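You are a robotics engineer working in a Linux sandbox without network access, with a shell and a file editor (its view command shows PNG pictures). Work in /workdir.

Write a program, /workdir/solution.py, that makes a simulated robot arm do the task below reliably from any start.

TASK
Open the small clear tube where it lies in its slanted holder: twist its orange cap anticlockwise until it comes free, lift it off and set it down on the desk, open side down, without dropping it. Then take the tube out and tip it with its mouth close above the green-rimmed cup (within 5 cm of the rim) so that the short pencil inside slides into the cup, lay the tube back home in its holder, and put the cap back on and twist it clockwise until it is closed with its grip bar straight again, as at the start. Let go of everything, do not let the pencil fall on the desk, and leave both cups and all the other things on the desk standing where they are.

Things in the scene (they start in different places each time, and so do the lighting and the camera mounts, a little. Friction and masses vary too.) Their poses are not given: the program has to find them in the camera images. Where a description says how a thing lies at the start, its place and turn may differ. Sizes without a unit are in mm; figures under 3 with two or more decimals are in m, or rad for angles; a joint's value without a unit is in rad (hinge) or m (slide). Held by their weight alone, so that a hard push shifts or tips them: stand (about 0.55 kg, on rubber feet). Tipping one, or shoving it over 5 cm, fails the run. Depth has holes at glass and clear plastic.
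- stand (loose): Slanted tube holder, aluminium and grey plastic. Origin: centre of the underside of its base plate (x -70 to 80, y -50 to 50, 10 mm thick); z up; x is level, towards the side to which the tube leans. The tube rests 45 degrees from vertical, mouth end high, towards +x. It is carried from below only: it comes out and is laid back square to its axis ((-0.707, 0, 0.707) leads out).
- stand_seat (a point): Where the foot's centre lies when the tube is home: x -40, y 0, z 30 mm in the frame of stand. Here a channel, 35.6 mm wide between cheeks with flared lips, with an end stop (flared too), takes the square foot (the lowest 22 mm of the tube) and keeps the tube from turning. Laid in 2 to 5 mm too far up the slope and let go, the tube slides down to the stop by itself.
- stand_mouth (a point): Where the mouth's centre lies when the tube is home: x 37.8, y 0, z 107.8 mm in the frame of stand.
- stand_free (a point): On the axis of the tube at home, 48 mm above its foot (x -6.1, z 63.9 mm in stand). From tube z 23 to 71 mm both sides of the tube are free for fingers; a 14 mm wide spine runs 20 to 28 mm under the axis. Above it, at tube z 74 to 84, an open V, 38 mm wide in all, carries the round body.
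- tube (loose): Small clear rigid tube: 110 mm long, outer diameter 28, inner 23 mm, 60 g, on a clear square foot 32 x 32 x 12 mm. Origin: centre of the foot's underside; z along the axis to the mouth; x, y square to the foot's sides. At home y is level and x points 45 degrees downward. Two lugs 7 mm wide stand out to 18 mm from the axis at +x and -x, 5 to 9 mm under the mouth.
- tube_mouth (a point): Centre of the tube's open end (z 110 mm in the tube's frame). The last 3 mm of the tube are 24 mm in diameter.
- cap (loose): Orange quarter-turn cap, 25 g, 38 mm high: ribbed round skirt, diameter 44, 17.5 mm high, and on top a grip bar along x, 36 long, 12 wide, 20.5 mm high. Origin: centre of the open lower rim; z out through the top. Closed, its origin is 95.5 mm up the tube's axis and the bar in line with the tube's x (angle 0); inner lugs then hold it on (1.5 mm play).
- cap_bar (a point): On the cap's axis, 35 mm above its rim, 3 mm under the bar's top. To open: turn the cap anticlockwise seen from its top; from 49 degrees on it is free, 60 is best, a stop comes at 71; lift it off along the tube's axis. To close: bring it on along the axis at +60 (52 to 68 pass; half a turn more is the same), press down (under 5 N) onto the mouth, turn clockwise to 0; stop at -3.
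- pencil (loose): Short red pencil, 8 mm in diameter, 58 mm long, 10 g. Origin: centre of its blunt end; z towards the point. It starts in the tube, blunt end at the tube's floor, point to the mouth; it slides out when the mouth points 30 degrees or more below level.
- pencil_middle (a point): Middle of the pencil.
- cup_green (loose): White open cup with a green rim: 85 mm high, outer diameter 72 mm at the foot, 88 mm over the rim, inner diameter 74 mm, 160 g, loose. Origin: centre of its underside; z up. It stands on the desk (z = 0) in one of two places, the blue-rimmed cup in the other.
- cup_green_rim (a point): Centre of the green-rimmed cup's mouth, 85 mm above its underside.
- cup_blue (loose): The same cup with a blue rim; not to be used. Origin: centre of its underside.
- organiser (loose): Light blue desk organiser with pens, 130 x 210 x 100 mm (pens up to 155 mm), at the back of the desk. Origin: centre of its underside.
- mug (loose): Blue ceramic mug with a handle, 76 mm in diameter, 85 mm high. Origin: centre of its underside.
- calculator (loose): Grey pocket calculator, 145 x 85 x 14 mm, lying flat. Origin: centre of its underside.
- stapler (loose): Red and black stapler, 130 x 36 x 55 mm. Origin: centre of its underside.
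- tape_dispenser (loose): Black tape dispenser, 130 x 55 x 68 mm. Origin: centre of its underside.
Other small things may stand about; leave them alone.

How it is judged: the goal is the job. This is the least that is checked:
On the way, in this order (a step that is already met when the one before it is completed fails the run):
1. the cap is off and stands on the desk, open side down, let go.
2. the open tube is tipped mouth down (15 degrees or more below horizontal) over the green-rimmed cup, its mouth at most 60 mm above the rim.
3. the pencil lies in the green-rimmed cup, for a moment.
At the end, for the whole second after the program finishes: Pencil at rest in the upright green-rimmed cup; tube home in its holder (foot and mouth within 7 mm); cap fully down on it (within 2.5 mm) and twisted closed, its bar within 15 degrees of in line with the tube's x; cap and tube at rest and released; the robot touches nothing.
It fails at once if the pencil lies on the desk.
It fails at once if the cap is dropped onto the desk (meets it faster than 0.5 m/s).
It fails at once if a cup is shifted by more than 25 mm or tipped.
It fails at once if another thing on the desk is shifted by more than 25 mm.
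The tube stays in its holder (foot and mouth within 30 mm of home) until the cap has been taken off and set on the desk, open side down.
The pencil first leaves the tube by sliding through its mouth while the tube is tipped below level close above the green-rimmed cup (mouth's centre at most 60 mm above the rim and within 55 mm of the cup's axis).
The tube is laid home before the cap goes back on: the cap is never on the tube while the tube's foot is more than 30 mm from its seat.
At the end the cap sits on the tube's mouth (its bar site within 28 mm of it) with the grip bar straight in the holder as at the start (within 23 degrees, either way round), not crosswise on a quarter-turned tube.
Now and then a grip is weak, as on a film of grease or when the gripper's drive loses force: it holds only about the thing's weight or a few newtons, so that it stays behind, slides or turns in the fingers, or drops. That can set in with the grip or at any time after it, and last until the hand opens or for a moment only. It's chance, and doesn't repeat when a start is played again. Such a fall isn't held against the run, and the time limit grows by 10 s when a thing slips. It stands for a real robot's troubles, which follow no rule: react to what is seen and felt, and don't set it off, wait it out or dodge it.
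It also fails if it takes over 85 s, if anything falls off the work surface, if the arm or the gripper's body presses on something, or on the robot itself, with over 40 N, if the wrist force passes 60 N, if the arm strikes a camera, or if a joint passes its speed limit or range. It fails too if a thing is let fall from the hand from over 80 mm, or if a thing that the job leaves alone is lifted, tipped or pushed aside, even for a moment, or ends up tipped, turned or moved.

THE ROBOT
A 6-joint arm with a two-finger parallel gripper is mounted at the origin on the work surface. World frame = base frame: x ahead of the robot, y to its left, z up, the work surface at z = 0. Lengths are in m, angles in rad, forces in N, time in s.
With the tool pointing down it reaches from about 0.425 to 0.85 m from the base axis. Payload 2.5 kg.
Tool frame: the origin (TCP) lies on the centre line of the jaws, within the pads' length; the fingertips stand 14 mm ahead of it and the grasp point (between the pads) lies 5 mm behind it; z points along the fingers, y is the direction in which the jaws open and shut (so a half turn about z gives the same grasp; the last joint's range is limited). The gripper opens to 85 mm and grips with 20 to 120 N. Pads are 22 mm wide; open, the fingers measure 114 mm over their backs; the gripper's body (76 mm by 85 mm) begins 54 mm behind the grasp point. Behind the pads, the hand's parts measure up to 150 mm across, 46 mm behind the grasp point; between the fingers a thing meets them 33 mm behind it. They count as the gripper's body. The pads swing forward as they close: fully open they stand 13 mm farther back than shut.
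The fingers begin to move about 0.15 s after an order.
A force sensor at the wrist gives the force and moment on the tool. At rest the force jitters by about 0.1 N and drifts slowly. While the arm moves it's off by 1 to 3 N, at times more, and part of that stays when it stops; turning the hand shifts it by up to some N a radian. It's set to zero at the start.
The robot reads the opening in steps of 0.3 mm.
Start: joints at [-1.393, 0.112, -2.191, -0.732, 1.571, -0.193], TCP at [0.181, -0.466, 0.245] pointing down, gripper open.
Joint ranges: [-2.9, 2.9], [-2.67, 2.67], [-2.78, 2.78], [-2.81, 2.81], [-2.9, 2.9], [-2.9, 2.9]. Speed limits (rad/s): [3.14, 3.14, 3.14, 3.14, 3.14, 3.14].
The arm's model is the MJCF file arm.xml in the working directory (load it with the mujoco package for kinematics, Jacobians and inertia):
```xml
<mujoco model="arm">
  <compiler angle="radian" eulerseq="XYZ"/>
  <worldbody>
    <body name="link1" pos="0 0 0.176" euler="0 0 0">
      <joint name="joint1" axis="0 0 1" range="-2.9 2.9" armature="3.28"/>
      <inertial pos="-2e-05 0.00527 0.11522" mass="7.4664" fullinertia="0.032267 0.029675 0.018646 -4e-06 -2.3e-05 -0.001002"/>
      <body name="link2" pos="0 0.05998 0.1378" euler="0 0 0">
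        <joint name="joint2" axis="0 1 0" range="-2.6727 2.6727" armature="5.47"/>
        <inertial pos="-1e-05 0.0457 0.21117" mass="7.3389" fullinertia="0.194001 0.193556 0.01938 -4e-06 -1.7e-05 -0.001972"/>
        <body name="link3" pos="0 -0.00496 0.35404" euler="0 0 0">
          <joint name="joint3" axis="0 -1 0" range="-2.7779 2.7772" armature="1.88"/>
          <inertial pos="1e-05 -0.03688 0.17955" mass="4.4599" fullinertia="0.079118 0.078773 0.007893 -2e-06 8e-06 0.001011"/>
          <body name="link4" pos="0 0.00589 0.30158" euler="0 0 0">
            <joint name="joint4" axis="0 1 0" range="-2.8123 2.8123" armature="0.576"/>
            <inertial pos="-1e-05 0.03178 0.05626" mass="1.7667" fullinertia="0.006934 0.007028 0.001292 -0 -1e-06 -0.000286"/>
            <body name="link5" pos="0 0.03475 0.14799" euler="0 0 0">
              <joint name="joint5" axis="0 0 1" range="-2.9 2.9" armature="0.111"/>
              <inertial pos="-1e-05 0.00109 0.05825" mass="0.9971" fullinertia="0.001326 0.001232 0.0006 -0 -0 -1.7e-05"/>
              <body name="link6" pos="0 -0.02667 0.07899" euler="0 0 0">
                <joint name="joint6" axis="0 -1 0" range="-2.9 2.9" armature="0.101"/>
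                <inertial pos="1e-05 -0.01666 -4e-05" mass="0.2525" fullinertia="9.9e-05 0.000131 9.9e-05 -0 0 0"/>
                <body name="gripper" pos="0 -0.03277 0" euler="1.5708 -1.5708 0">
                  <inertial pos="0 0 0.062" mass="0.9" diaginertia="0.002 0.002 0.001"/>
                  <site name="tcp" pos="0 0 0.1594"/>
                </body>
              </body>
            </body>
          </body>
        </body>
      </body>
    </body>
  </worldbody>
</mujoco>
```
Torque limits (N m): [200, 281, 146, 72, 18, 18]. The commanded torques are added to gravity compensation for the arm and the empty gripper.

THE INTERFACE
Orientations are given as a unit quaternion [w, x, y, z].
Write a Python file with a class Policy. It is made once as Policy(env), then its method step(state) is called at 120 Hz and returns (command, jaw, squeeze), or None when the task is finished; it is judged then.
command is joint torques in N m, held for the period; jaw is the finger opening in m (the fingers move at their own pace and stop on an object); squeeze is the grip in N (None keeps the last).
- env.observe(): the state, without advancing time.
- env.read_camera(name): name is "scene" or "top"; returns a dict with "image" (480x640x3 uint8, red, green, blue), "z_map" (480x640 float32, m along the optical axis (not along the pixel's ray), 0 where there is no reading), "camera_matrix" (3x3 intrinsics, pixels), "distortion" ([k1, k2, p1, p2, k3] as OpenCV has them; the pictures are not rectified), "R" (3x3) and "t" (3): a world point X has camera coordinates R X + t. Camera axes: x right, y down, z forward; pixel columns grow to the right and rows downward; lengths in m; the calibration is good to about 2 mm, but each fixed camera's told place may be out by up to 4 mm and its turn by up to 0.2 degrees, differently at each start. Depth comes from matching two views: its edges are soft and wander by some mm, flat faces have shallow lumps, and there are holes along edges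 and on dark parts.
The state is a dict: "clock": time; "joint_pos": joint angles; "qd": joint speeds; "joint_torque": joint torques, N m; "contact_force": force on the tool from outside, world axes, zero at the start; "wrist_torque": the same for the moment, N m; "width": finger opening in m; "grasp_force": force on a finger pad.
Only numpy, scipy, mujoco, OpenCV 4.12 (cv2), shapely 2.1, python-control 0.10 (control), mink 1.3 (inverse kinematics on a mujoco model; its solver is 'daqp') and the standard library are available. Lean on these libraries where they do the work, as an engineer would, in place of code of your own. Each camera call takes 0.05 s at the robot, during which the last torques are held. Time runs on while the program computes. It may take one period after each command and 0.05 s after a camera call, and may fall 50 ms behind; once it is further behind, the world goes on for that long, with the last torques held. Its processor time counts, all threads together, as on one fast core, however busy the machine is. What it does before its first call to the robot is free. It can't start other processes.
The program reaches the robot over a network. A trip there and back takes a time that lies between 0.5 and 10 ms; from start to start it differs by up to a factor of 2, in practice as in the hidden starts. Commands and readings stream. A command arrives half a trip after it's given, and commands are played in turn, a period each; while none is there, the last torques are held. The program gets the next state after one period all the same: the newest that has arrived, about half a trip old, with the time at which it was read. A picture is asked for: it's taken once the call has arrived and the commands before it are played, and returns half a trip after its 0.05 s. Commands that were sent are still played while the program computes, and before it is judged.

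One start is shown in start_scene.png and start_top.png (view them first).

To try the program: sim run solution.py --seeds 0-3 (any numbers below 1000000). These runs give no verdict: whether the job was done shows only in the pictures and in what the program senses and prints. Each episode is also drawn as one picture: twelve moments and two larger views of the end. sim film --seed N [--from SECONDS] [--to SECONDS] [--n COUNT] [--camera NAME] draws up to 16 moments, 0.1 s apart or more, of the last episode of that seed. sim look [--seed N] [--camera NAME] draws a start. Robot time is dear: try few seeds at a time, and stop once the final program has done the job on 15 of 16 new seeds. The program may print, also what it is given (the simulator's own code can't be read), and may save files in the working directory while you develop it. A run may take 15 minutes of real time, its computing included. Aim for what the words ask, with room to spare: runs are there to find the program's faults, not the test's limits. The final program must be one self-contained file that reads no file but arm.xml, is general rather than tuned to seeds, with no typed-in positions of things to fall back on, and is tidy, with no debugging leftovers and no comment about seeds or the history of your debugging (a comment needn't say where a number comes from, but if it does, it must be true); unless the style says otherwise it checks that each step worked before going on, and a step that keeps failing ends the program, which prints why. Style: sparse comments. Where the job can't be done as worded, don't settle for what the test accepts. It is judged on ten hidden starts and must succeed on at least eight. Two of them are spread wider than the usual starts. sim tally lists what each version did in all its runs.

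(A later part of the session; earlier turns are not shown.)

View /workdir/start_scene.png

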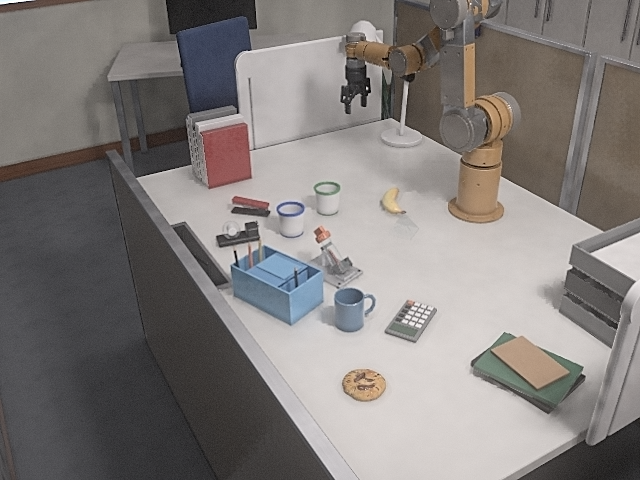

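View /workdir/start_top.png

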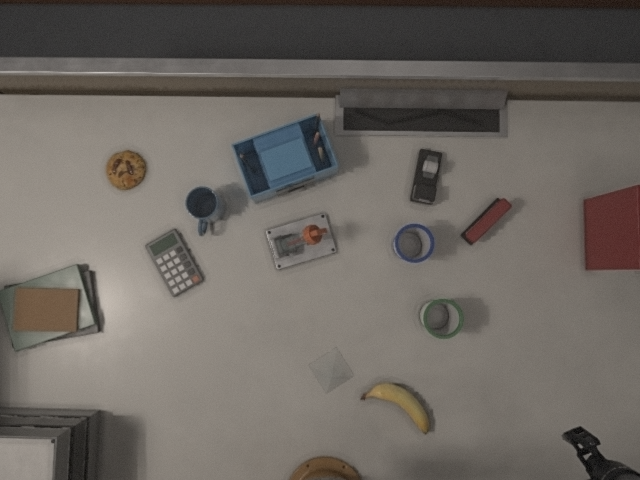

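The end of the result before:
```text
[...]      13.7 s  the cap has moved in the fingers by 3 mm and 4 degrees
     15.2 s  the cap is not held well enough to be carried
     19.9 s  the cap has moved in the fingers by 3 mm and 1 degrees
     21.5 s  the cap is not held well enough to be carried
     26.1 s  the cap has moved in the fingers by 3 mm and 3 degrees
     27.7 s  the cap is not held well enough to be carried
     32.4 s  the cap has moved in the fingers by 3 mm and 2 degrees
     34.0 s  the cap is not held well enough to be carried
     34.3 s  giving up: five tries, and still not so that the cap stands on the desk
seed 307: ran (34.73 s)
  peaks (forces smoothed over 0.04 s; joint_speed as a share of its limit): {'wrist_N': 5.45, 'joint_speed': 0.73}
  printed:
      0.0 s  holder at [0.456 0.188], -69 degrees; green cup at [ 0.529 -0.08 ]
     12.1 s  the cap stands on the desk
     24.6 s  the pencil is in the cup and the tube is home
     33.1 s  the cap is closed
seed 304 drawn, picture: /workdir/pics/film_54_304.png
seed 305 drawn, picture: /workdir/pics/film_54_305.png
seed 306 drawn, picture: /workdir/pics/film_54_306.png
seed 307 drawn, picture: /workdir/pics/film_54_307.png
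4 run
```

```bash
cd /workdir && cat > dev/stop.py <<'E'

_R = Policy
class Policy(_R):
    def step(s, st):
        return None if st['clock'] > 15.5 else super().step(st)
E
cat dev/full.py dev/stop.py dev/log.py > dev/short.py; sim run dev/short.py --seeds 306 | cut -c1-150; cat dev/v4.py dev/rd.py
```

```text
seed 306: ran (16.81 s)
  peaks (forces smoothed over 0.04 s; joint_speed as a share of its limit): {'wrist_N': 3.36, 'joint_speed': 0.61}
  printed:
      0.0 s  holder at [0.559 0.038], -67 degrees; green cup at [ 0.648 -0.12 ]
    log 558_38
      5.3 s  DBG touch 1.6 -1.0 pitch 0.00 0.00 0.028
      5.6 s  weak grip: gripping again
      8.1 s  DBG held cap 2.6 0.6 [0.26 0.21] 13 13
      8.1 s  the cap has moved in the fingers by 3 mm and 1 degrees
      9.7 s  the cap is not held well enough to be carried
     10.6 s  DBG tube 0.5 0.1 [0.61 0.66] 2
     10.6 s  DBG cap 1.3 0.8 [0.67 0.54] 6
     14.3 s  DBG held cap 3.2 2.8 [0.29 0.21] 12 12
     14.3 s  the cap has moved in the fingers by 3 mm and 3 degrees
seed 306 drawn, picture: /workdir/pics/film_55_306.png
1 run
exec(open('dev/rd.py').read().split("if __name__")[0])
A=Arm();D=load(sys.argv[1]);V=views(D);rows=[]
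for cam in('top','scene'):
    r=[]
    for a in sys.argv[2:]:
        a=list(map(float,a.split(',')));t,c,st,v=min((v for v in V if v[1]==cam),key=lambda v:abs(v[0]-a[0]))
        u,w=v.project(a[1:] or A.fk(st['joint_pos'])[:3,3]).astype(int)-32
        r.append(cv2.resize((v.image[w:w+64,u:u+64]*(1.4 if cam=='top' else 1)).clip(0,255),None,fx=5,fy=5,interpolation=cv2.INTER_CUBIC).clip(0,255));cv2.putText(r[-1],'%.1f'%t,(5,20),0,.7,(255,255,0),2)
        r[-1]=np.vstack([r[-1],cv2.resize(np.dstack([200*(1-v.holes[w:w+64,u:u+64])]*3),None,fx=5,fy=5,interpolation=0)])
    rows.append(np.hstack(r))
cv2.imwrite('pics/b.png',np.vstack(rows).astype(np.uint8)[...,::-1])
import pickle,sys,collections,matplotlib.pyplot as plt
exec(open('/workdir/solution.py').read())
np.set_printoptions(precision=4,suppress=True)
def load(n):
    D=collections.defaultdict(list);f=open(f'/workdir/data/r_{n}.pkl','rb')
    try:
        while 1:k,v=pickle.load(f);D[k].append(v)
    except (EOFError,pickle.UnpicklingError):return D
def views(D):
    G=collections.OrderedDict()
    for n,st,f,off in D['pic']:G.setdefault((st['clock'],n),[st,off,[]])[2].append(pickle.load(open(f,'rb')) if isinstance(f,str) else f)
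    off={k:Camera() for k in('top','scene')}
    for k in off:off[k].offset=D['pic'][-1][3][k]
    return [(t,n,st,View(fs,off[n])) for (t,n),(st,_,fs) in G.items()]
def plot(n,spans):
    D=load(n);A=Arm();f,a=plt.subplots(5,len(spans),figsize=(19,14),squeeze=False)
    for j,(lo,hi) in enumerate(spans):
        L=[l for l in D['log'] if lo<=l['clock']<=hi];g=lambda k:np.array([l[k] for l in L]);t=g('clock');P=np.array([A.fk(q) for q in g('joint_pos')]);R=P[0,:3,:3]
        F=g('contact_force');M=g('wrist_torque')
        a[0,j].plot(t,(F-F[:8].mean(0))@R);a[0,j].set_title('F (first tool frame)');a[1,j].plot(t,(M-M[:8].mean(0))@R);a[2,j].plot(t,g('width')*1e3,t,g('jaw')*1e3,t,g('grasp_force'))
        a[3,j].plot(t,(P[:,:3,3]-P[0,:3,3])@R*1e3);a[4,j].plot(t,(np.array([A.fk(q)[:3,3] for q in g('ref')])-P[:,:3,3])@R*1e3)
        for x in a[:,j]:
            x.grid()
            for ts,_ in D['said']:
                if lo<ts<hi:x.axvline(ts,c='k',lw=.5)
    plt.tight_layout();plt.savefig('/workdir/pics/a.png')
if __name__=='__main__': plot(sys.argv[1],[tuple(map(float,s.split('-'))) for s in sys.argv[2:]])
```

```bash
cd /workdir && cat > dev/v5.py <<'E'
exec(open('dev/rd.py').read().split("if __name__")[0])
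A=Arm();rows=[]
for a in sys.argv[1:]:
    n,t=a.split(':');D=load(n);V=views(D);t=float(t)
    vs=[min((v for v in V if v[1]==cam),key=lambda v:abs(v[0]-t)) for cam in('top','scene')]
    hand=A.fk(vs[0][2]['joint_pos']);cap=hand@inv(bar_grip(0,0));o=cap_outline([v[3] for v in vs],cap);fit=o.fit(cap,'xzY')[0]
    print(a,(inv(cap)@fit@CAP_MIDDLE)[:3,3]*1e3-[0,0,16],o.against(cap),o.against(fit));r=[]
    for v,corner,patch in o.layers:
        u,w=v.project((cap@CAP_MIDDLE)[:3,3]).astype(int)-20
        ev=cv2.resize(patch,(113,113))[w-int(corner[1]):,u-int(corner[0]):][:40,:40]
        for im in(v.image[w:w+40,u:u+40]*1.2,np.dstack([127+120*ev]*3)):
            im=np.ascontiguousarray(cv2.resize(im.clip(0,255),None,fx=9,fy=9,interpolation=0).astype(np.uint8))
            for p,c in((cap,(0,255,0)),(fit,(0,0,255))):
                for part in CAP_PARTS:cv2.polylines(im,[cv2.convexHull(((v.project(apply(p,part))-[u,w]+.5)*9).astype(np.int32))],1,c)
            r.append(im)
    rows.append(np.hstack(r))
cv2.imwrite('pics/b.png',np.vstack(rows)[...,::-1])
E
python dev/v5.py 558_38:8.1 550_58:7.0 442_31:30.2; python dev/rd.py 558_38 6.5-10.5
```

View /workdir/pics/b.png

View /workdir/pics/a.png

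```text
558_38:8.1 [ 0.8663  0.     -3.0003] 143.4245 132.24652
550_58:7.0 [-0.6312  0.     -1.7519] 58.88121 50.58195
442_31:30.2 [ 1.2447 -0.     -1.1385] 34.08226 26.758253
```

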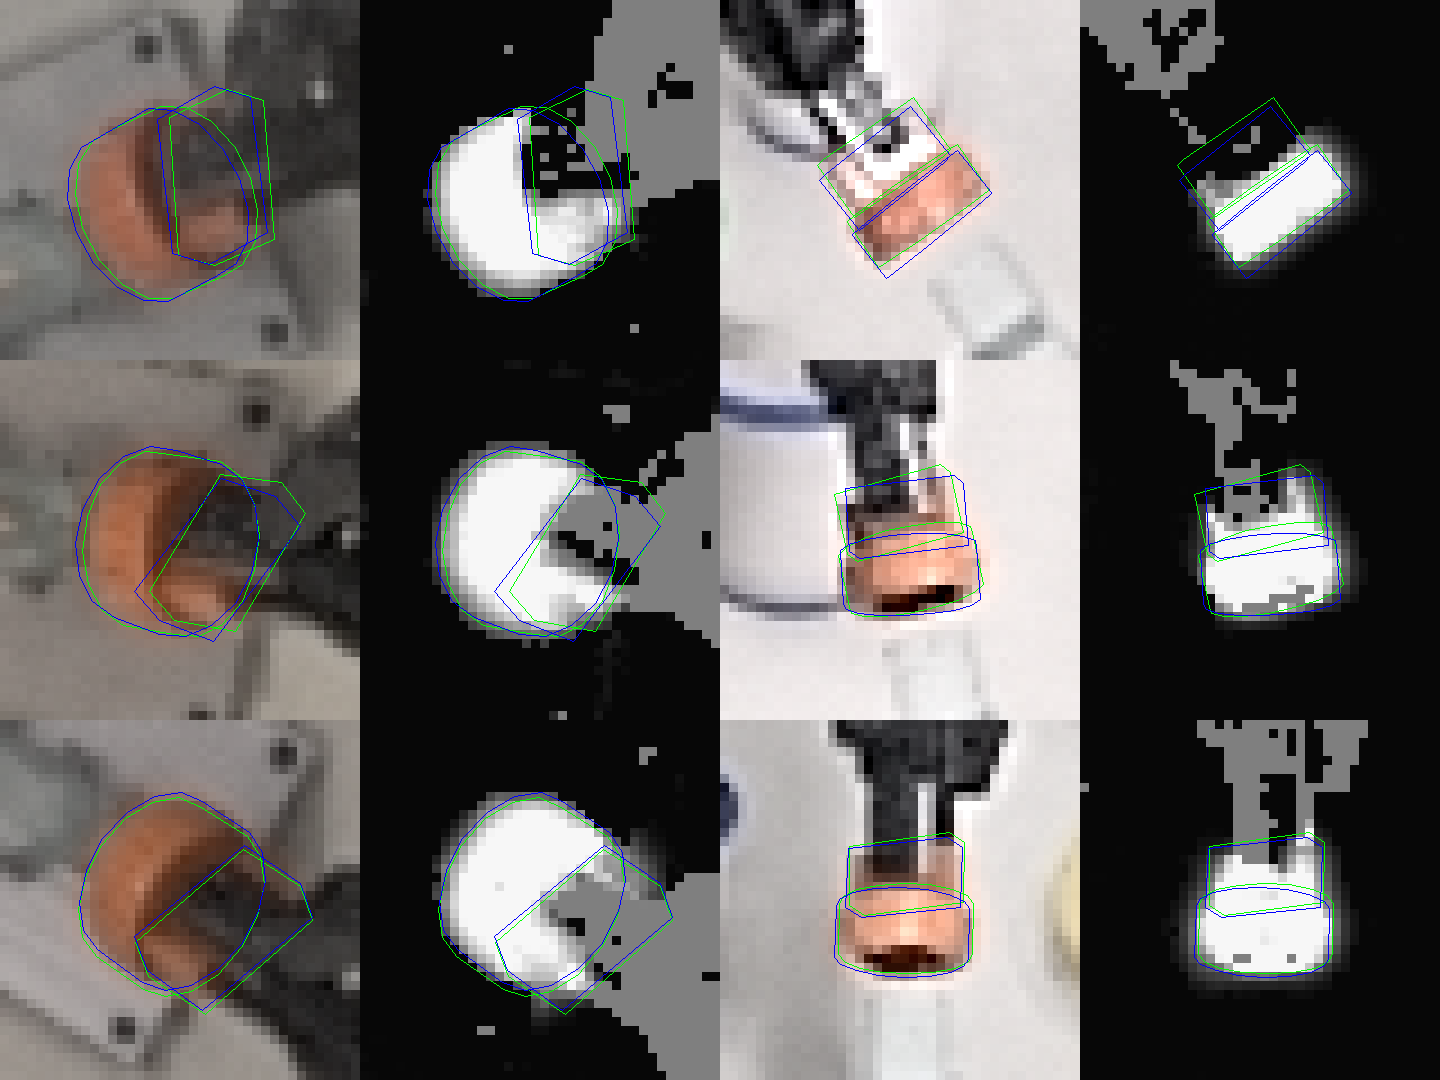

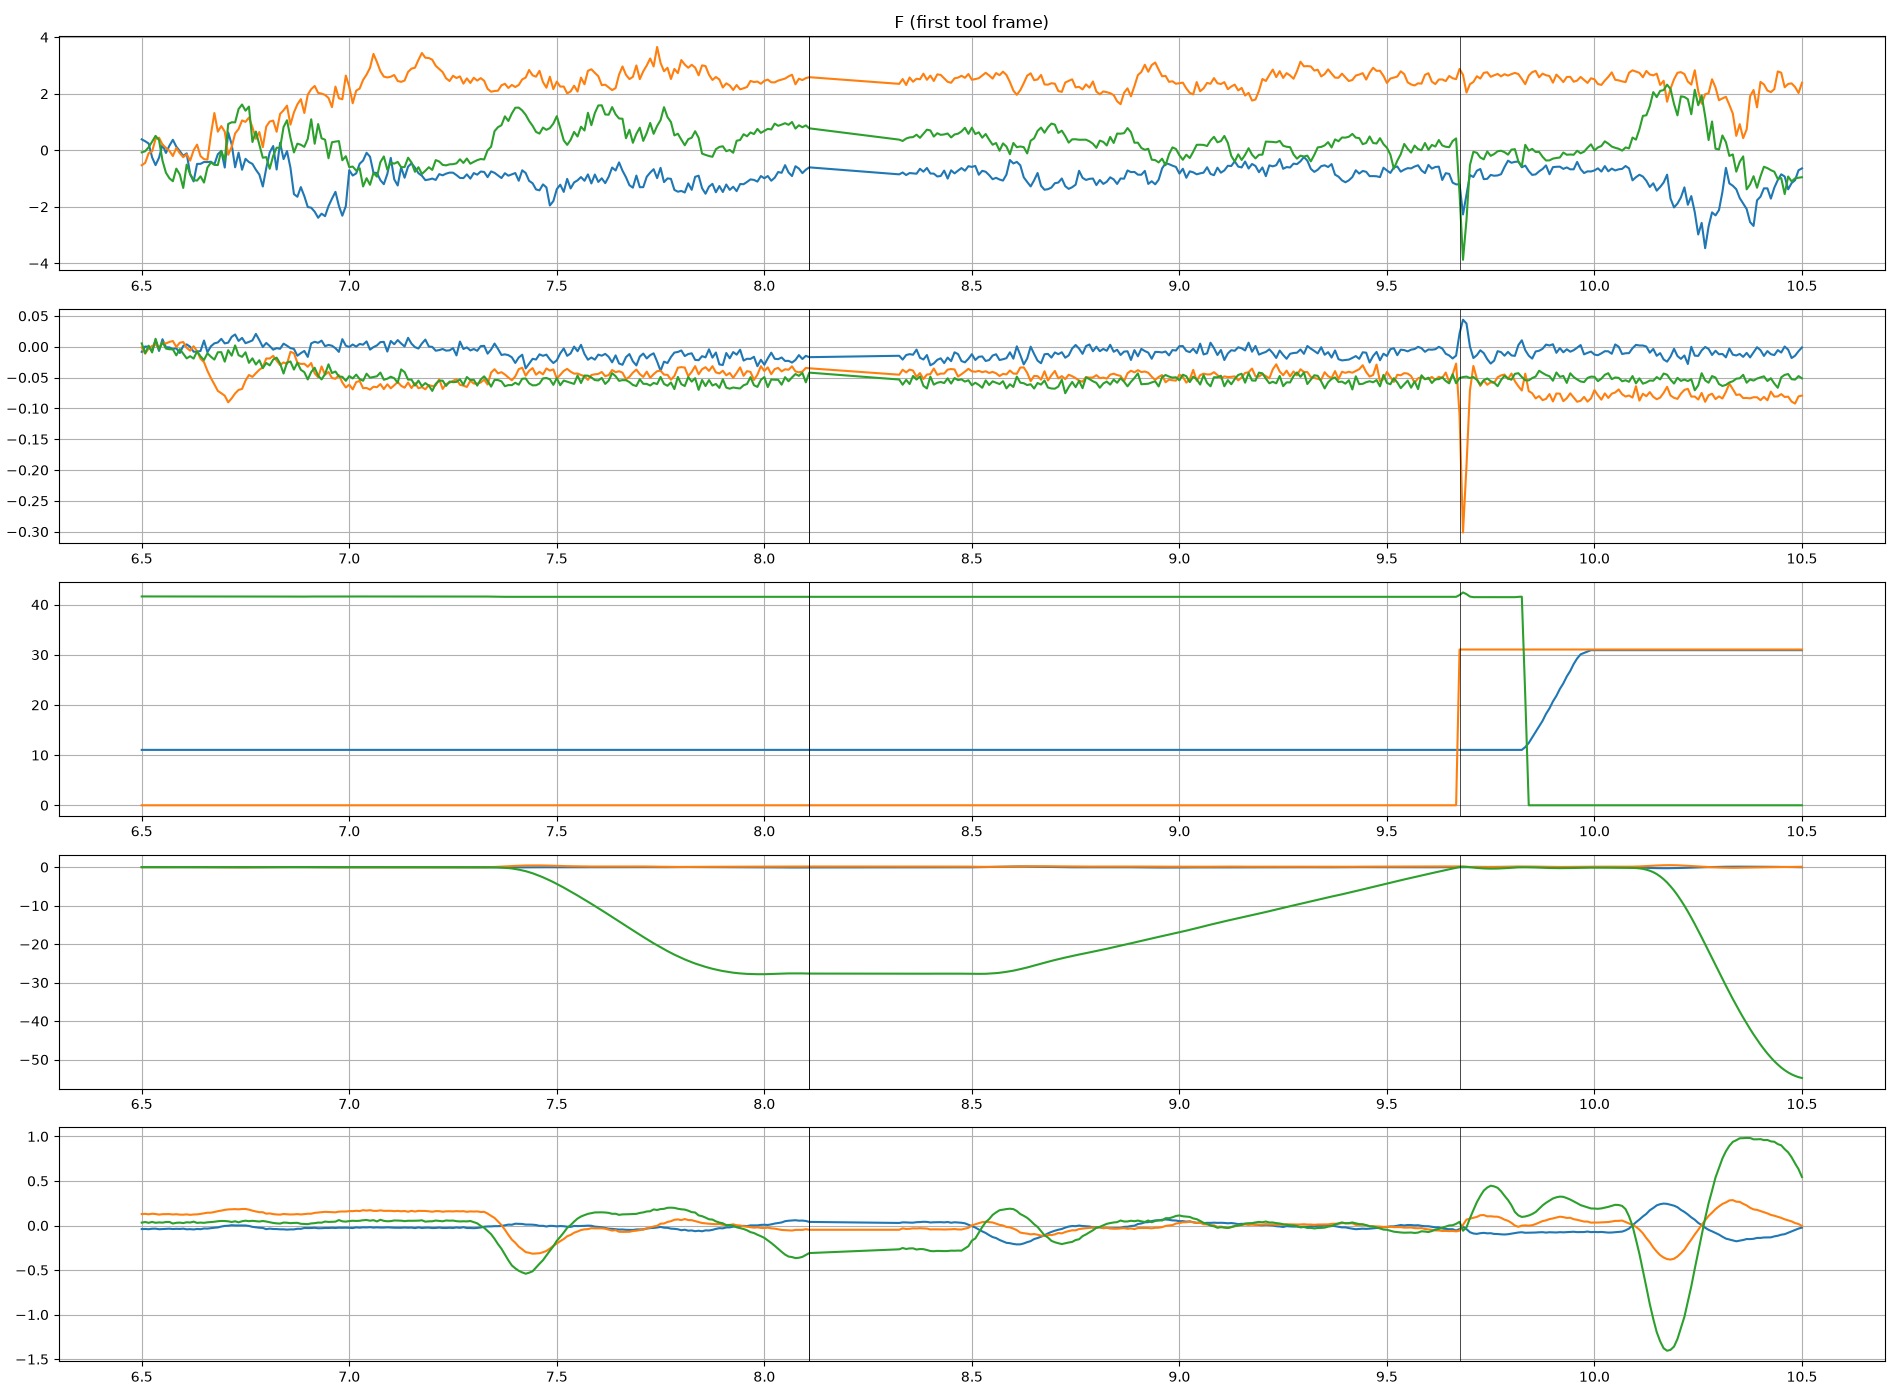

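```bash
cd /workdir && cat > dev/held.py <<'E'
exec(open('dev/rd.py').read().split("if __name__")[0])
import glob,os
from multiprocessing import Pool
A=Arm()
def held_outline(views,pose,hand,hx,hy,tip,parts):
    def evidence(view,point):
        m=np.zeros((480,640),np.uint8);cv2.fillConvexPoly(m,cv2.convexHull(view.project(apply(hand,box(hx,hy,-.04,tip))).round().astype(np.int32)),1)
        e=view.cap_evidence(point);return np.where(m,np.maximum(e,0),e)
    return Outline(parts,CAP_MIDDLE,views,evidence,(pose@CAP_MIDDLE)[:3,3])
def one(f):
    n=os.path.basename(f)[2:-4];out=[]
    try:D=load(n);V=views(D)
    except Exception as e:return []
    st={round(l[0],3):s for l,s in zip(D['said'],D['stand'])}
    for t,m in D['said']:
        if 'held cap' not in m:continue
        vs=[min((v for v in V if v[1]==cam),key=lambda v:abs(v[0]-t)) for cam in('top','scene')]
        hand=A.fk(vs[0][2]['joint_pos']);ax=(st[round(t,3)]@TUBE_IN_STAND)[:3,2]
        g=min((bar_grip(p,fl) for p in LEANS for fl in(0,np.pi)),key=lambda g:-(hand@inv(g))[:3,2]@ax);cap=hand@inv(g);W=[v[3] for v in vs];s=f'{n:9}{t:5.1f} '
        for o in(cap_outline(W,cap),held_outline(W,cap,hand,.013,.016,.015,CAP_PARTS),held_outline(W,cap,hand,.013,.016,.015,CAP_PARTS[:1])):
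            fit=o.fit(cap,'xzY')[0];d=(inv(cap)@fit@CAP_MIDDLE)[:3,3]*1e3-[0,0,16]
            s+='| %4.1f %4.1f %4.1f° %3.0f '%(d[0],d[2],deviation(fit,cap,CAP_MIDDLE)[1]/DEG,o.against(cap)-o.against(fit))
        o=held_outline(W,cap,hand,.013,.016,.015,CAP_PARTS)
        for c in(cap@shift(z=.004),cap@shift(x=.004),cap@shift(z=.028)@turn('y',.25)@shift(z=-.028)):
            fit=o.fit(c,'xzY')[0];d,a=deviation(fit,c,CAP_MIDDLE);s+=' # %.1f %2.0f° %3.0f'%(d*1e3,a/DEG,o.against(c)-o.against(fit))
        out.append(s)
    return out
for r in Pool(4).map(one,sorted(glob.glob('data/r_*.pkl'))):
    for l in r:print(l)
E
python dev/held.py
```

```text
400_259   10.8 |  1.2 -0.4  0.3°   5 |  0.8  1.3  3.8°   6 |  0.4  3.2  3.0°   8  # 2.8  1°   5 # 3.3  0°  25 # 3.6 16°  51
400_259   37.9 | -1.7 -1.5  1.7°  10 | -1.1  0.9  1.1°   4 | -0.4  2.3  5.9°   4  # 3.9  2°   9 # 5.2  1°  46 # 1.7 12°  25
400_259   39.0 | -1.7 -0.6  1.6°   9 | -1.3  1.2  1.4°   8 | -0.9  2.8  5.8°   8  # 2.7  1°   8 # 5.4  2°  49 # 2.0 13°  27
400_259   40.2 | -1.7 -0.2  0.7°   8 | -1.4  1.4  1.6°   9 | -0.9  2.9  4.5°   8  # 2.8  2°  10 # 5.3  0°  49 # 1.7 16°  25
400_259   41.2 | -2.2 -0.4  4.0°  10 | -1.6  1.3  1.8°  11 | -1.0  3.0  4.4°   9  # 3.1  2°  10 # 5.6  1°  51 # 1.8 16°  27
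407_248    7.7 |  0.2 -1.3  5.5°   4 |  0.2  1.1  1.4°   4 | -0.3  2.3  4.6°   5  # 2.3  1°  -1 # 4.4  3°  36 # 3.3 14°  27
407_248   34.9 |  0.1 -0.2  2.7°   3 |  0.1  1.4  0.5°   4 |  0.2  1.7  1.2°   4  # 2.3  0°  -0 # 4.2  1°  27 # 3.6 11°  39
409_144    7.2 |  1.4  0.6  2.1°   7 |  1.3  2.0  0.6°  10 |  0.4  2.8  3.8°  11  # 2.7  3°   5 # 3.3  1°  22 # 4.4 13°  46
409_144   31.8 |  1.3  0.7  1.7°   9 |  1.2  1.3  2.1°  10 |  0.8  2.9  2.4°  11  # 2.6  2°   7 # 3.3  1°  18 # 4.3 15°  49
416_224    7.9 |  0.3 -0.2  1.3°   1 |  0.2  1.3  0.7°   3 | -0.2  3.1  3.8°   4  # 2.7  1°   3 # 3.9  1°  31 # 3.4 13°  38
416_224   30.9 |  0.7 -0.1  0.6°   4 |  0.7  1.0  2.6°   5 | -0.2  2.9  4.5°   5  # 2.8  2°   3 # 3.8  3°  29 # 3.9 12°  40
429_156    7.7 | -0.7  1.2  1.2°   4 | -0.4  3.1  1.6°  15 |  0.3  4.4  6.9°  16  # 0.8  2°   0 # 5.1  1°  51 # 4.0 11°  36
429_156   49.9 | -0.4  1.3  0.0°   1 | -0.1  2.4  2.2°  10 |  0.3  3.6  5.8°  11  # 1.2  2°   1 # 5.1  3°  49 # 3.8 13°  34
437_151   12.9 |  1.3  0.7  4.5°  12 |  2.0  2.1  0.4°  17 |  2.5  3.7  4.9°  15  # 2.9  1°  15 # 2.5  2°  13 # 5.4 12°  62
437_151   40.0 | -0.3 -1.1  2.8°   5 |  0.4  0.6  2.4°   2 |  0.0  1.9  8.9°  -1  # 3.5  2°   5 # 3.6  3°  29 # 3.3 11°  32
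437_151   41.2 |  0.9 -0.1  3.2°   2 | -0.2  1.4  2.4°   2 |  0.2  3.2  0.5°   4  # 2.6  0°   2 # 4.5  2°  38 # 3.4 15°  32
442_101    7.4 |  0.4 -1.1  4.4°   6 |  0.4  0.1  2.9°   3 |  0.7  1.3  1.2°   3  # 3.8  3°   3 # 3.7  4°  20 # 3.1 14°  30
442_101   47.5 | -1.2 -1.7  7.9°   5 | -0.7 -0.2  2.0°  -1 |  0.0  1.4  5.5°   0  # 3.7  1°   1 # 4.6  2°  31 # 2.5 11°  22
442_31     7.5 | -1.3 -0.2  3.4°   6 | -1.1  1.2  0.8°   6 | -1.5  2.6  6.8°   7  # 3.1  0°   2 # 5.4  1°  47 # 2.0 13°  16
442_31    30.2 | -0.9 -0.9  4.1°   8 | -1.1 -0.1  0.9°   5 | -1.7  1.9  7.0°   5  # 3.9  2°   5 # 5.2  2°  50 # 2.0 12°  16
462_158    7.5 | -0.4  1.1  1.7°   4 | -0.3  2.2  0.9°   8 |  0.1  3.3  0.7°   9  # 1.7  1°   2 # 5.0  1°  46 # 3.2 13°  27
462_158   32.0 | -0.6  1.1  2.8°   4 | -0.5  2.2  0.6°   6 | -0.0  3.4  2.9°   8  # 1.8  0°   4 # 5.0  1°  48 # 2.9 13°  26
497_187    8.0 | -0.4  0.6  3.9°   5 | -0.3  2.6  0.1°   9 | -2.0  3.9 14.8°  11  # 1.6  1°   2 # 5.5  1°  51 # 3.0 13°  29
497_187   38.2 | -0.1  0.2  4.4°   4 | -0.8  2.6  1.1°  10 | -1.5  4.0  8.3°  12  # 1.6  1°   1 # 5.4  0°  52 # 2.6 14°  27
504_249    8.1 |  0.8  0.3  1.5°   3 |  0.2  2.0  1.5°   5 |  0.4  3.0  2.5°   6  # 2.6  2°   3 # 3.5  2°  25 # 3.7 13°  44
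504_249   70.4 | -0.3  0.3  1.2°   1 | -0.3  1.5  0.6°   4 |  0.0  2.5  2.2°   5  # 2.5  2°   3 # 4.3  2°  32 # 2.9 13°  37
506_207    8.0 | -0.7  0.9  3.1°   4 | -0.7  2.2  0.4°   9 | -2.2  3.6 16.6°  12  # 2.0  2°   0 # 5.1  1°  49 # 3.0 15°  28
506_207   33.4 | -0.4  0.0  5.6°   5 | -0.9  1.7  0.3°   8 | -2.2  3.3 13.5°  11  # 2.7  1°   2 # 5.4  0°  53 # 2.3 13°  24
521_92     7.5 | -0.9 -2.2  3.0°  13 | -1.3 -0.8  1.3°   5 | -0.6  1.0  3.9°   4  # 4.7  1°  10 # 5.0  0°  48 # 2.1 13°  20
521_92    13.7 | -0.7  0.3  0.3°   3 | -0.6  1.3  1.5°   5 | -0.7  2.7  2.9°   7  # 2.4  1°   4 # 4.8  1°  45 # 3.3 10°  26
521_92    36.1 |  0.3 -0.4  3.8°   4 |  0.6  1.4  0.4°   5 |  0.9  2.3  1.5°   7  # 2.8  1°   4 # 3.5  1°  26 # 3.9 13°  39
525_224    7.8 |  1.9  0.2  2.1°   9 |  1.1  1.4  0.8°  11 |  1.1  3.6  0.3°  14  # 2.8  1°   4 # 2.9  2°  20 # 4.4 10°  48
525_224   31.7 |  1.7  0.3  1.1°  10 |  1.3  1.5  0.3°  13 |  0.5  3.7  4.0°  14  # 3.0  1°   6 # 2.8  2°  17 # 4.4 13°  54
547_13     6.9 |  0.8  0.9  2.6°   5 |  1.0  2.5  2.5°  13 |  1.7  3.6 15.8°  15  # 1.8  3°  -0 # 3.8  3°  27 # 4.6  9°  42
547_13    35.4 | -0.3  0.6  3.4°   6 | -1.0  1.9  1.7°  13 | -2.3  2.7 12.8°  13  # 1.6  1°   4 # 5.3  1°  56 # 2.9 15°  26
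550_58     7.0 | -0.6 -1.8  8.5°   8 |  0.0  0.1  0.2°   0 |  0.2  1.8  2.4°   1  # 3.7  0°   2 # 3.7  1°  26 # 2.9 11°  23
558_38     8.1 |  0.9 -3.0  3.9°  11 |  0.3 -0.2  0.5°   1 | -0.4  0.9  3.2°   1  # 4.3  2°   2 # 3.4  1°  26 # 3.8 13°  27
558_38    14.3 |  1.0 -2.8  1.1°  10 |  0.7 -0.3  0.0°   2 | -0.2  0.6  3.1°   1  # 4.1  2°   2 # 3.6  0°  25 # 3.7 13°  27
561_12     7.3 |  1.0 -0.1  6.5°   5 |  0.1  1.4  2.1°   5 | -0.7  2.6 10.0°   6  # 2.5  2°  -1 # 4.3  2°  32 # 3.5 14°  25
561_12    31.9 |  0.6 -0.6  8.8°   8 | -0.3  2.0  2.1°   6 | -0.9  2.6 11.9°   6  # 2.0  2°  -0 # 4.7  2°  34 # 3.1 16°  26
564_99     7.8 |  1.9 -0.0  4.5°   6 |  0.6  2.0  4.9°   9 |  0.4  2.8  7.9°   9  # 2.0  3°   3 # 3.9  4°  29 # 3.9 19°  37
564_99    46.2 |  2.1 -0.6  2.4°   9 |  0.9  2.2  4.5°  10 |  0.7  3.4  9.3°  10  # 2.2  4°   4 # 3.4  5°  22 # 4.5 16°  39
579_195    7.7 |  0.5 -0.9  1.0°   2 |  0.2  0.6  0.8°   1 |  0.4  2.6  2.2°   2  # 3.5  1°   2 # 3.8  1°  23 # 3.2 15°  32
579_195   36.2 | -1.9 -4.0  2.6°  26 | -1.1 -2.7  0.9°   3 | -0.0 -0.4 10.7°   3  # 6.6  0°   6 # 5.6  1°  37 # 3.4 13°  17
579_195   52.1 | -0.7 -0.7  0.5°   3 | -0.2  0.5  0.5°   1 |  0.2  2.4  5.1°   1  # 3.3  2°   2 # 4.3  1°  30 # 2.6 12°  26
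579_195   71.8 | -0.6 -1.1  1.9°   3 | -0.3  0.5  0.2°   1 |  0.3  2.4  6.8°   1  # 3.3  1°   2 # 4.4  1°  31 # 2.6 13°  26
586_200    8.1 | -1.1 -1.0  2.3°   6 | -0.7  1.2  1.3°   7 | -1.7  2.9  8.3°  10  # 2.3  2°   1 # 4.4  2°  45 # 2.4 13°  21
586_200   30.4 |  1.4 -1.0  1.6°   4 |  0.6  1.5  0.4°   7 |  0.0  3.1  0.3°   9  # 2.8  0°  -1 # 3.3  3°  20 # 4.1 13°  38
597_13     7.4 |  0.5  0.6  3.9°   4 |  0.5  2.6  0.8°  12 |  0.6  3.0  0.8°  13  # 1.3  0°   1 # 4.1  2°  28 # 4.3 14°  46
597_13    30.0 |  0.2  1.3  1.8°   4 |  0.5  2.6  0.3°  14 |  0.4  3.4  1.9°  14  # 1.1  0°   0 # 4.7  0°  30 # 4.0 13°  45
634_204    7.9 |  0.9 -0.4  0.4°   5 |  1.1  1.4  0.0°   9 |  0.3  3.5  1.8°  13  # 2.6  2°   1 # 3.1  5°  19 # 4.4 11°  40
634_204   30.6 |  1.1 -0.3  1.0°   7 |  0.8  1.6  0.6°  11 |  0.1  3.4  3.4°  14  # 2.5  1°   2 # 3.1  0°  22 # 4.0 11°  42
capA       7.5 |  0.5 -1.4  5.6°   6 |  0.6  0.4  1.6°   4 |  0.7  1.2  1.8°   2  # 3.9  3°   4 # 3.6  3°  20 # 3.5 15°  33
capA      42.5 |  2.0  1.3  6.5°  12 |  1.5  2.8  6.1°  16 |  1.5  4.0  4.4°  18  # 2.0  8°   6 # 3.8  8°  11 # 4.8 20°  42
capA      57.1 |  2.5 -0.3 11.0°  22 |  2.7  1.7  8.7°  21 |  3.1  2.8  5.9°  22  # 3.1 15°  13 # 2.1  9°   6 # 5.8 20°  49
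capB       7.7 |  0.5 -0.9  1.0°   2 |  0.2  0.6  0.8°   1 |  0.4  2.6  2.2°   2  # 3.5  1°   2 # 3.8  1°  23 # 3.2 15°  32
capB      36.2 | -1.9 -4.0  2.6°  26 | -1.1 -2.7  0.9°   3 | -0.0 -0.4 10.7°   3  # 6.6  0°   6 # 5.6  1°  37 # 3.4 13°  17
capB      52.1 | -0.7 -0.7  0.5°   3 | -0.2  0.5  0.5°   1 |  0.2  2.4  5.1°   1  # 3.3  2°   2 # 4.3  1°  30 # 2.6 12°  26
capB      71.8 | -0.6 -1.1  1.9°   3 | -0.3  0.5  0.2°   1 |  0.3  2.4  6.8°   1  # 3.3  1°   2 # 4.4  1°  31 # 2.6 13°  26
tubeA      8.1 |  0.8  0.3  1.5°   3 |  0.2  2.0  1.5°   5 |  0.4  3.0  2.5°   6  # 2.6  2°   3 # 3.5  2°  25 # 3.7 13°  44
tubeA     70.4 | -0.3  0.3  1.2°   1 | -0.3  1.5  0.6°   4 |  0.0  2.5  2.2°   5  # 2.5  2°   3 # 4.3  2°  32 # 2.9 13°  37
```

```bash
cd /workdir && python - <<'E'
s=open('dev/held.py').read()
a=s.index("        for o in(cap_outline");b=s.index("        out.append(s)")
s=s[:a]+'''        for tip in(.015,.011):
          o=held_outline(W,cap,hand,.012,.015,tip,CAP_PARTS)
          for c in(cap,cap@shift(x=.003),cap@shift(z=.028)@turn('y',.2)@shift(z=-.028)):
            z=o.fit(c,'z')[0];fit=o.fit(c,'xzY')[0];d,a=deviation(fit,z,CAP_MIDDLE);s+=('|| z%4.1f '%((inv(c)@z)[2,3]*1e3) if c is cap else ' #')+' %.1f %2.0f° %3.0f'%(d*1e3,a/DEG,o.against(z)-o.against(fit))
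'''+s[b:]
open('dev/held.py','w').write(s)
E
python dev/held.py
```

```text
400_259   10.8 || z 1.1  0.7  2°   4 # 2.1  2°  11 # 3.3 11°  33|| z 1.1  0.9  3°   3 # 1.8  3°  11 # 3.1 12°  33
400_259   37.9 || z 0.1  1.4  2°   6 # 4.4  2°  38 # 1.6 13°  15|| z 0.1  1.4  2°   5 # 4.3  2°  37 # 1.8 11°  15
400_259   39.0 || z 0.8  1.6  2°   7 # 4.5  2°  36 # 0.6 12°  11|| z 0.8  1.7  0°   7 # 4.8  1°  35 # 0.6 12°  11
400_259   40.2 || z 1.3  1.9  2°   7 # 4.7  2°  35 # 1.0 14°  13|| z 1.4  1.4  2°   6 # 4.6  2°  34 # 0.8  8°   9
400_259   41.2 || z 1.5  2.0  3°   8 # 4.8  2°  38 # 1.1 14°  14|| z 1.5  1.6  2°   8 # 5.0  2°  38 # 0.9 11°  11
407_248    7.7 || z 0.8  0.6  1°   1 # 3.2  2°  23 # 2.2 12°  19|| z 0.8  0.4  2°   0 # 3.2  1°  20 # 2.4 11°  19
407_248   34.9 || z 1.3  0.4  0°  -0 # 2.9  1°  14 # 2.4 10°  16|| z 1.3  0.3  1°  -0 # 2.4  2°  14 # 2.4 10°  17
409_144    7.2 || z 1.9  1.5  2°   6 # 1.7  2°   7 # 3.7  9°  28|| z 1.9  0.9  1°   5 # 1.7  1°   7 # 3.6  7°  28
409_144   31.8 || z 1.8  1.4  0°   7 # 1.9  1°   4 # 3.4 11°  30|| z 1.8  1.4  0°   7 # 1.9  1°   4 # 3.4 11°  30
416_224    7.9 || z 1.5  0.8  2°   1 # 2.6  3°  18 # 2.5  9°  23|| z 1.5  0.6  3°   1 # 2.5  3°  17 # 2.5  9°  23
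416_224   30.9 || z 1.3  0.6  1°   1 # 2.3  3°  15 # 3.1  7°  23|| z 1.3  1.0  2°   1 # 2.1  3°  14 # 3.0  8°  24
429_156    7.7 || z 2.4  0.6  0°   0 # 2.7  2°  21 # 2.3  7°  12|| z 2.4  0.1  0°   0 # 2.7  4°  21 # 2.2  7°  13
429_156   49.9 || z 2.3  0.4  2°   1 # 2.9  5°  24 # 1.9  8°  12|| z 2.3  0.4  0°   1 # 3.6  3°  24 # 1.8  7°  12
437_151   12.9 || z 1.3  2.0  0°  13 # 1.2  1°   2 # 4.6  9°  38|| z 1.3  2.0  0°  13 # 1.2  1°   2 # 4.1 10°  39
437_151   40.0 || z 0.8  0.4  2°   0 # 2.7  1°  19 # 2.9  6°  20|| z 0.8  0.4  3°  -0 # 2.5  2°  19 # 2.5  9°  21
437_151   41.2 || z 1.1  0.3  1°   1 # 2.7  3°  19 # 2.4  9°  19|| z 1.1  0.3  0°   1 # 2.7  3°  20 # 2.3 12°  20
442_101    7.4 || z 0.8  0.8  3°   2 # 2.7  3°  11 # 2.9 12°  22|| z 0.8  0.9  3°   2 # 2.9  4°  10 # 3.0 16°  22
442_101   47.5 || z-0.6  1.0  3°   1 # 4.1  5°  22 # 1.9 14°  14|| z-0.6  1.2  7°   0 # 4.1  5°  22 # 1.7 13°  15
442_31     7.5 || z 1.1  1.1  0°   3 # 3.9  1°  33 # 1.0 11°   9|| z 1.1  1.3  0°   4 # 4.0  0°  33 # 1.1 10°   8
442_31    30.2 || z 0.2  1.2  1°   6 # 4.2  2°  36 # 1.4  9°   9|| z 0.2  1.1  1°   6 # 4.2  2°  38 # 1.5  9°   8
462_158    7.5 || z 2.3  0.3  1°  -0 # 3.3  1°  24 # 1.9 10°  14|| z 2.3  0.5  2°   1 # 3.3  2°  24 # 1.9 10°  14
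462_158   32.0 || z 2.2  0.6  1°   2 # 4.1  0°  27 # 1.7 10°  13|| z 2.3  0.9  1°   1 # 3.7  2°  27 # 1.6 10°  12
497_187    8.0 || z 2.6  0.3  0°   0 # 3.8  1°  31 # 1.5 10°  15|| z 2.6  0.4  0°   1 # 3.6  1°  30 # 1.3 11°  14
497_187   38.2 || z 2.2  0.9  0°   0 # 3.3  1°  28 # 1.5  9°  12|| z 2.2  0.9  0°   1 # 3.6  2°  28 # 1.7 10°  13
504_249    8.1 || z 1.5  0.9  0°   1 # 2.1  2°  13 # 2.9  8°  21|| z 1.5  0.8  0°   0 # 2.5  1°  12 # 3.1  6°  22
504_249   70.4 || z 1.5  0.3  1°   0 # 3.1  2°  20 # 2.2  9°  16|| z 1.5  0.3  0°   0 # 3.2  1°  20 # 2.2 10°  17
506_207    8.0 || z 1.6  0.6  0°   1 # 3.7  1°  27 # 1.9 10°  14|| z 1.7  0.5  0°   1 # 3.5  1°  30 # 1.9 10°  14
506_207   33.4 || z 1.5  1.2  0°   5 # 4.0  1°  33 # 1.4  5°  11|| z 2.1  0.9  0°   2 # 4.2  1°  33 # 1.6  8°  12
521_92     7.5 || z-0.4  1.1  3°   4 # 4.1  2°  32 # 1.9 10°  14|| z-0.4  1.1  3°   4 # 4.3  1°  33 # 1.5 12°  15
521_92    13.7 || z 1.6  0.7  1°   1 # 3.5  2°  25 # 1.5 10°  17|| z 1.6  0.7  1°   1 # 3.1  3°  26 # 1.6 10°  17
521_92    36.1 || z 1.5  0.6  0°   2 # 2.8  2°  15 # 2.9 13°  23|| z 1.5  0.6  2°   2 # 2.5  0°  15 # 2.8 13°  23
525_224    7.8 || z 1.2  1.2  1°   7 # 1.6  4°   7 # 3.6  7°  30|| z 1.2  1.2  1°   7 # 1.6  4°   7 # 3.6  7°  30
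525_224   31.7 || z 1.1  1.6  2°   9 # 1.4  1°   5 # 4.0 11°  32|| z 1.1  1.6  2°   9 # 1.4  1°   5 # 4.0 11°  32
547_13     6.9 || z 2.2  0.8  1°   2 # 2.2  1°  13 # 2.5  7°  17|| z 2.2  0.9  1°   2 # 2.2  1°  13 # 2.5  7°  16
547_13    35.4 || z 2.1  0.7  1°   3 # 3.8  1°  33 # 1.2 11°  11|| z 1.9  0.9  1°   4 # 3.9  1°  34 # 1.3 12°  11
550_58     7.0 || z-0.0  0.1  0°   0 # 3.1  0°  19 # 2.6  8°  12|| z 0.2  0.2  0°  -0 # 3.1  3°  18 # 2.5  9°  13
558_38     8.1 || z-0.6  0.2  3°   2 # 2.6  0°  16 # 2.5 15°  22|| z-0.5  0.4  0°   2 # 2.6  0°  15 # 2.7 14°  22
558_38    14.3 || z-0.4  0.2  2°   1 # 2.7  0°  16 # 2.6 15°  23|| z-0.5  0.5  0°   2 # 2.6  1°  14 # 2.8 14°  23
561_12     7.3 || z 2.0  0.4  2°   0 # 3.1  1°  19 # 2.1 14°  18|| z 2.0  0.2  1°   1 # 3.0  2°  18 # 2.2 13°  18
561_12    31.9 || z 0.9  0.6  1°   1 # 3.3  2°  21 # 2.4 13°  18|| z 0.9  0.7  0°   1 # 2.8  0°  19 # 2.5  9°  18
564_99     7.8 || z 1.1  0.6  3°   4 # 2.3  4°  14 # 3.1 12°  25|| z 1.1  0.7  3°   3 # 2.6  1°  13 # 3.1 13°  25
564_99    46.2 || z 1.9  1.4  3°   5 # 1.6  3°   7 # 3.4 13°  28|| z 1.9  0.9  4°   5 # 1.5  2°   7 # 3.5 12°  28
579_195    7.7 || z 0.4  0.4  1°   0 # 2.9  1°  14 # 3.1 10°  17|| z 0.4  0.4  1°   0 # 2.6  1°  15 # 3.2 10°  17
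579_195   36.2 || z-3.2  1.3  1°   5 # 4.5  2°  32 # 2.1  9°  12|| z-3.2  1.5  2°   5 # 4.5  1°  31 # 2.0 12°  13
579_195   52.1 || z 0.6  0.2  3°   0 # 3.4  2°  20 # 2.1  8°  14|| z 0.6  0.1  1°   0 # 3.4  2°  20 # 1.9  9°  15
579_195   71.8 || z-0.0  0.6  2°   0 # 3.3  3°  21 # 2.5  7°  12|| z-0.0  0.7  2°   0 # 3.5  1°  22 # 2.5  7°  12
586_200    8.1 || z 1.5  0.7  2°   1 # 3.8  4°  25 # 1.6  8°  10|| z 1.5  0.8  2°   3 # 3.8  4°  27 # 1.4  8°  10
586_200   30.4 || z 0.5  1.2  2°   4 # 2.0  2°  10 # 3.1  7°  17|| z 0.5  0.9  0°   3 # 1.8  2°   8 # 3.7  6°  18
597_13     7.4 || z 2.2  0.8  0°   1 # 2.4  1°  14 # 2.5 11°  18|| z 2.2  0.6  1°   1 # 2.0  0°  13 # 2.5 11°  20
597_13    30.0 || z 2.2  0.4  1°   1 # 2.2  1°  14 # 2.7 12°  15|| z 2.2  0.6  1°   1 # 2.4  0°  14 # 2.5 11°  17
634_204    7.9 || z 1.7  1.3  1°   3 # 1.9  3°   9 # 3.7  5°  21|| z 1.7  1.3  2°   3 # 2.0  3°   9 # 3.2  7°  19
634_204   30.6 || z 1.5  1.3  2°   2 # 2.5  3°  11 # 3.4  4°  22|| z 1.5  1.0  0°   2 # 2.4  3°  11 # 3.1  8°  20
capA       7.5 || z 0.8  0.9  1°   2 # 2.4  2°  11 # 2.9 12°  22|| z 0.7  0.8  1°   2 # 2.3  0°   9 # 3.1 12°  22
capA      42.5 || z 2.6  1.8  6°   8 # 2.1 12°   1 # 3.8 18°  18|| z 2.6  1.1 11°   7 # 2.0 11°   1 # 4.0 14°  18
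capA      57.1 || z 2.0  2.3 12°  15 # 0.6  9°   3 # 4.8 21°  29|| z 2.0  2.9  6°  16 # 0.1  7°   2 # 5.4 16°  30
capB       7.7 || z 0.4  0.4  1°   0 # 2.9  1°  14 # 3.1 10°  17|| z 0.4  0.4  1°   0 # 2.6  1°  15 # 3.2 10°  17
capB      36.2 || z-3.2  1.3  1°   5 # 4.5  2°  32 # 2.1  9°  12|| z-3.2  1.5  2°   5 # 4.5  1°  31 # 2.0 12°  13
capB      52.1 || z 0.6  0.2  3°   0 # 3.4  2°  20 # 2.1  8°  14|| z 0.6  0.1  1°   0 # 3.4  2°  20 # 1.9  9°  15
capB      71.8 || z-0.0  0.6  2°   0 # 3.3  3°  21 # 2.5  7°  12|| z-0.0  0.7  2°   0 # 3.5  1°  22 # 2.5  7°  12
tubeA      8.1 || z 1.5  0.9  0°   1 # 2.1  2°  13 # 2.9  8°  21|| z 1.5  0.8  0°   0 # 2.5  1°  12 # 3.1  6°  22
tubeA     70.4 || z 1.5  0.3  1°   0 # 3.1  2°  20 # 2.2  9°  16|| z 1.5  0.3  0°   0 # 3.2  1°  20 # 2.2 10°  17
```

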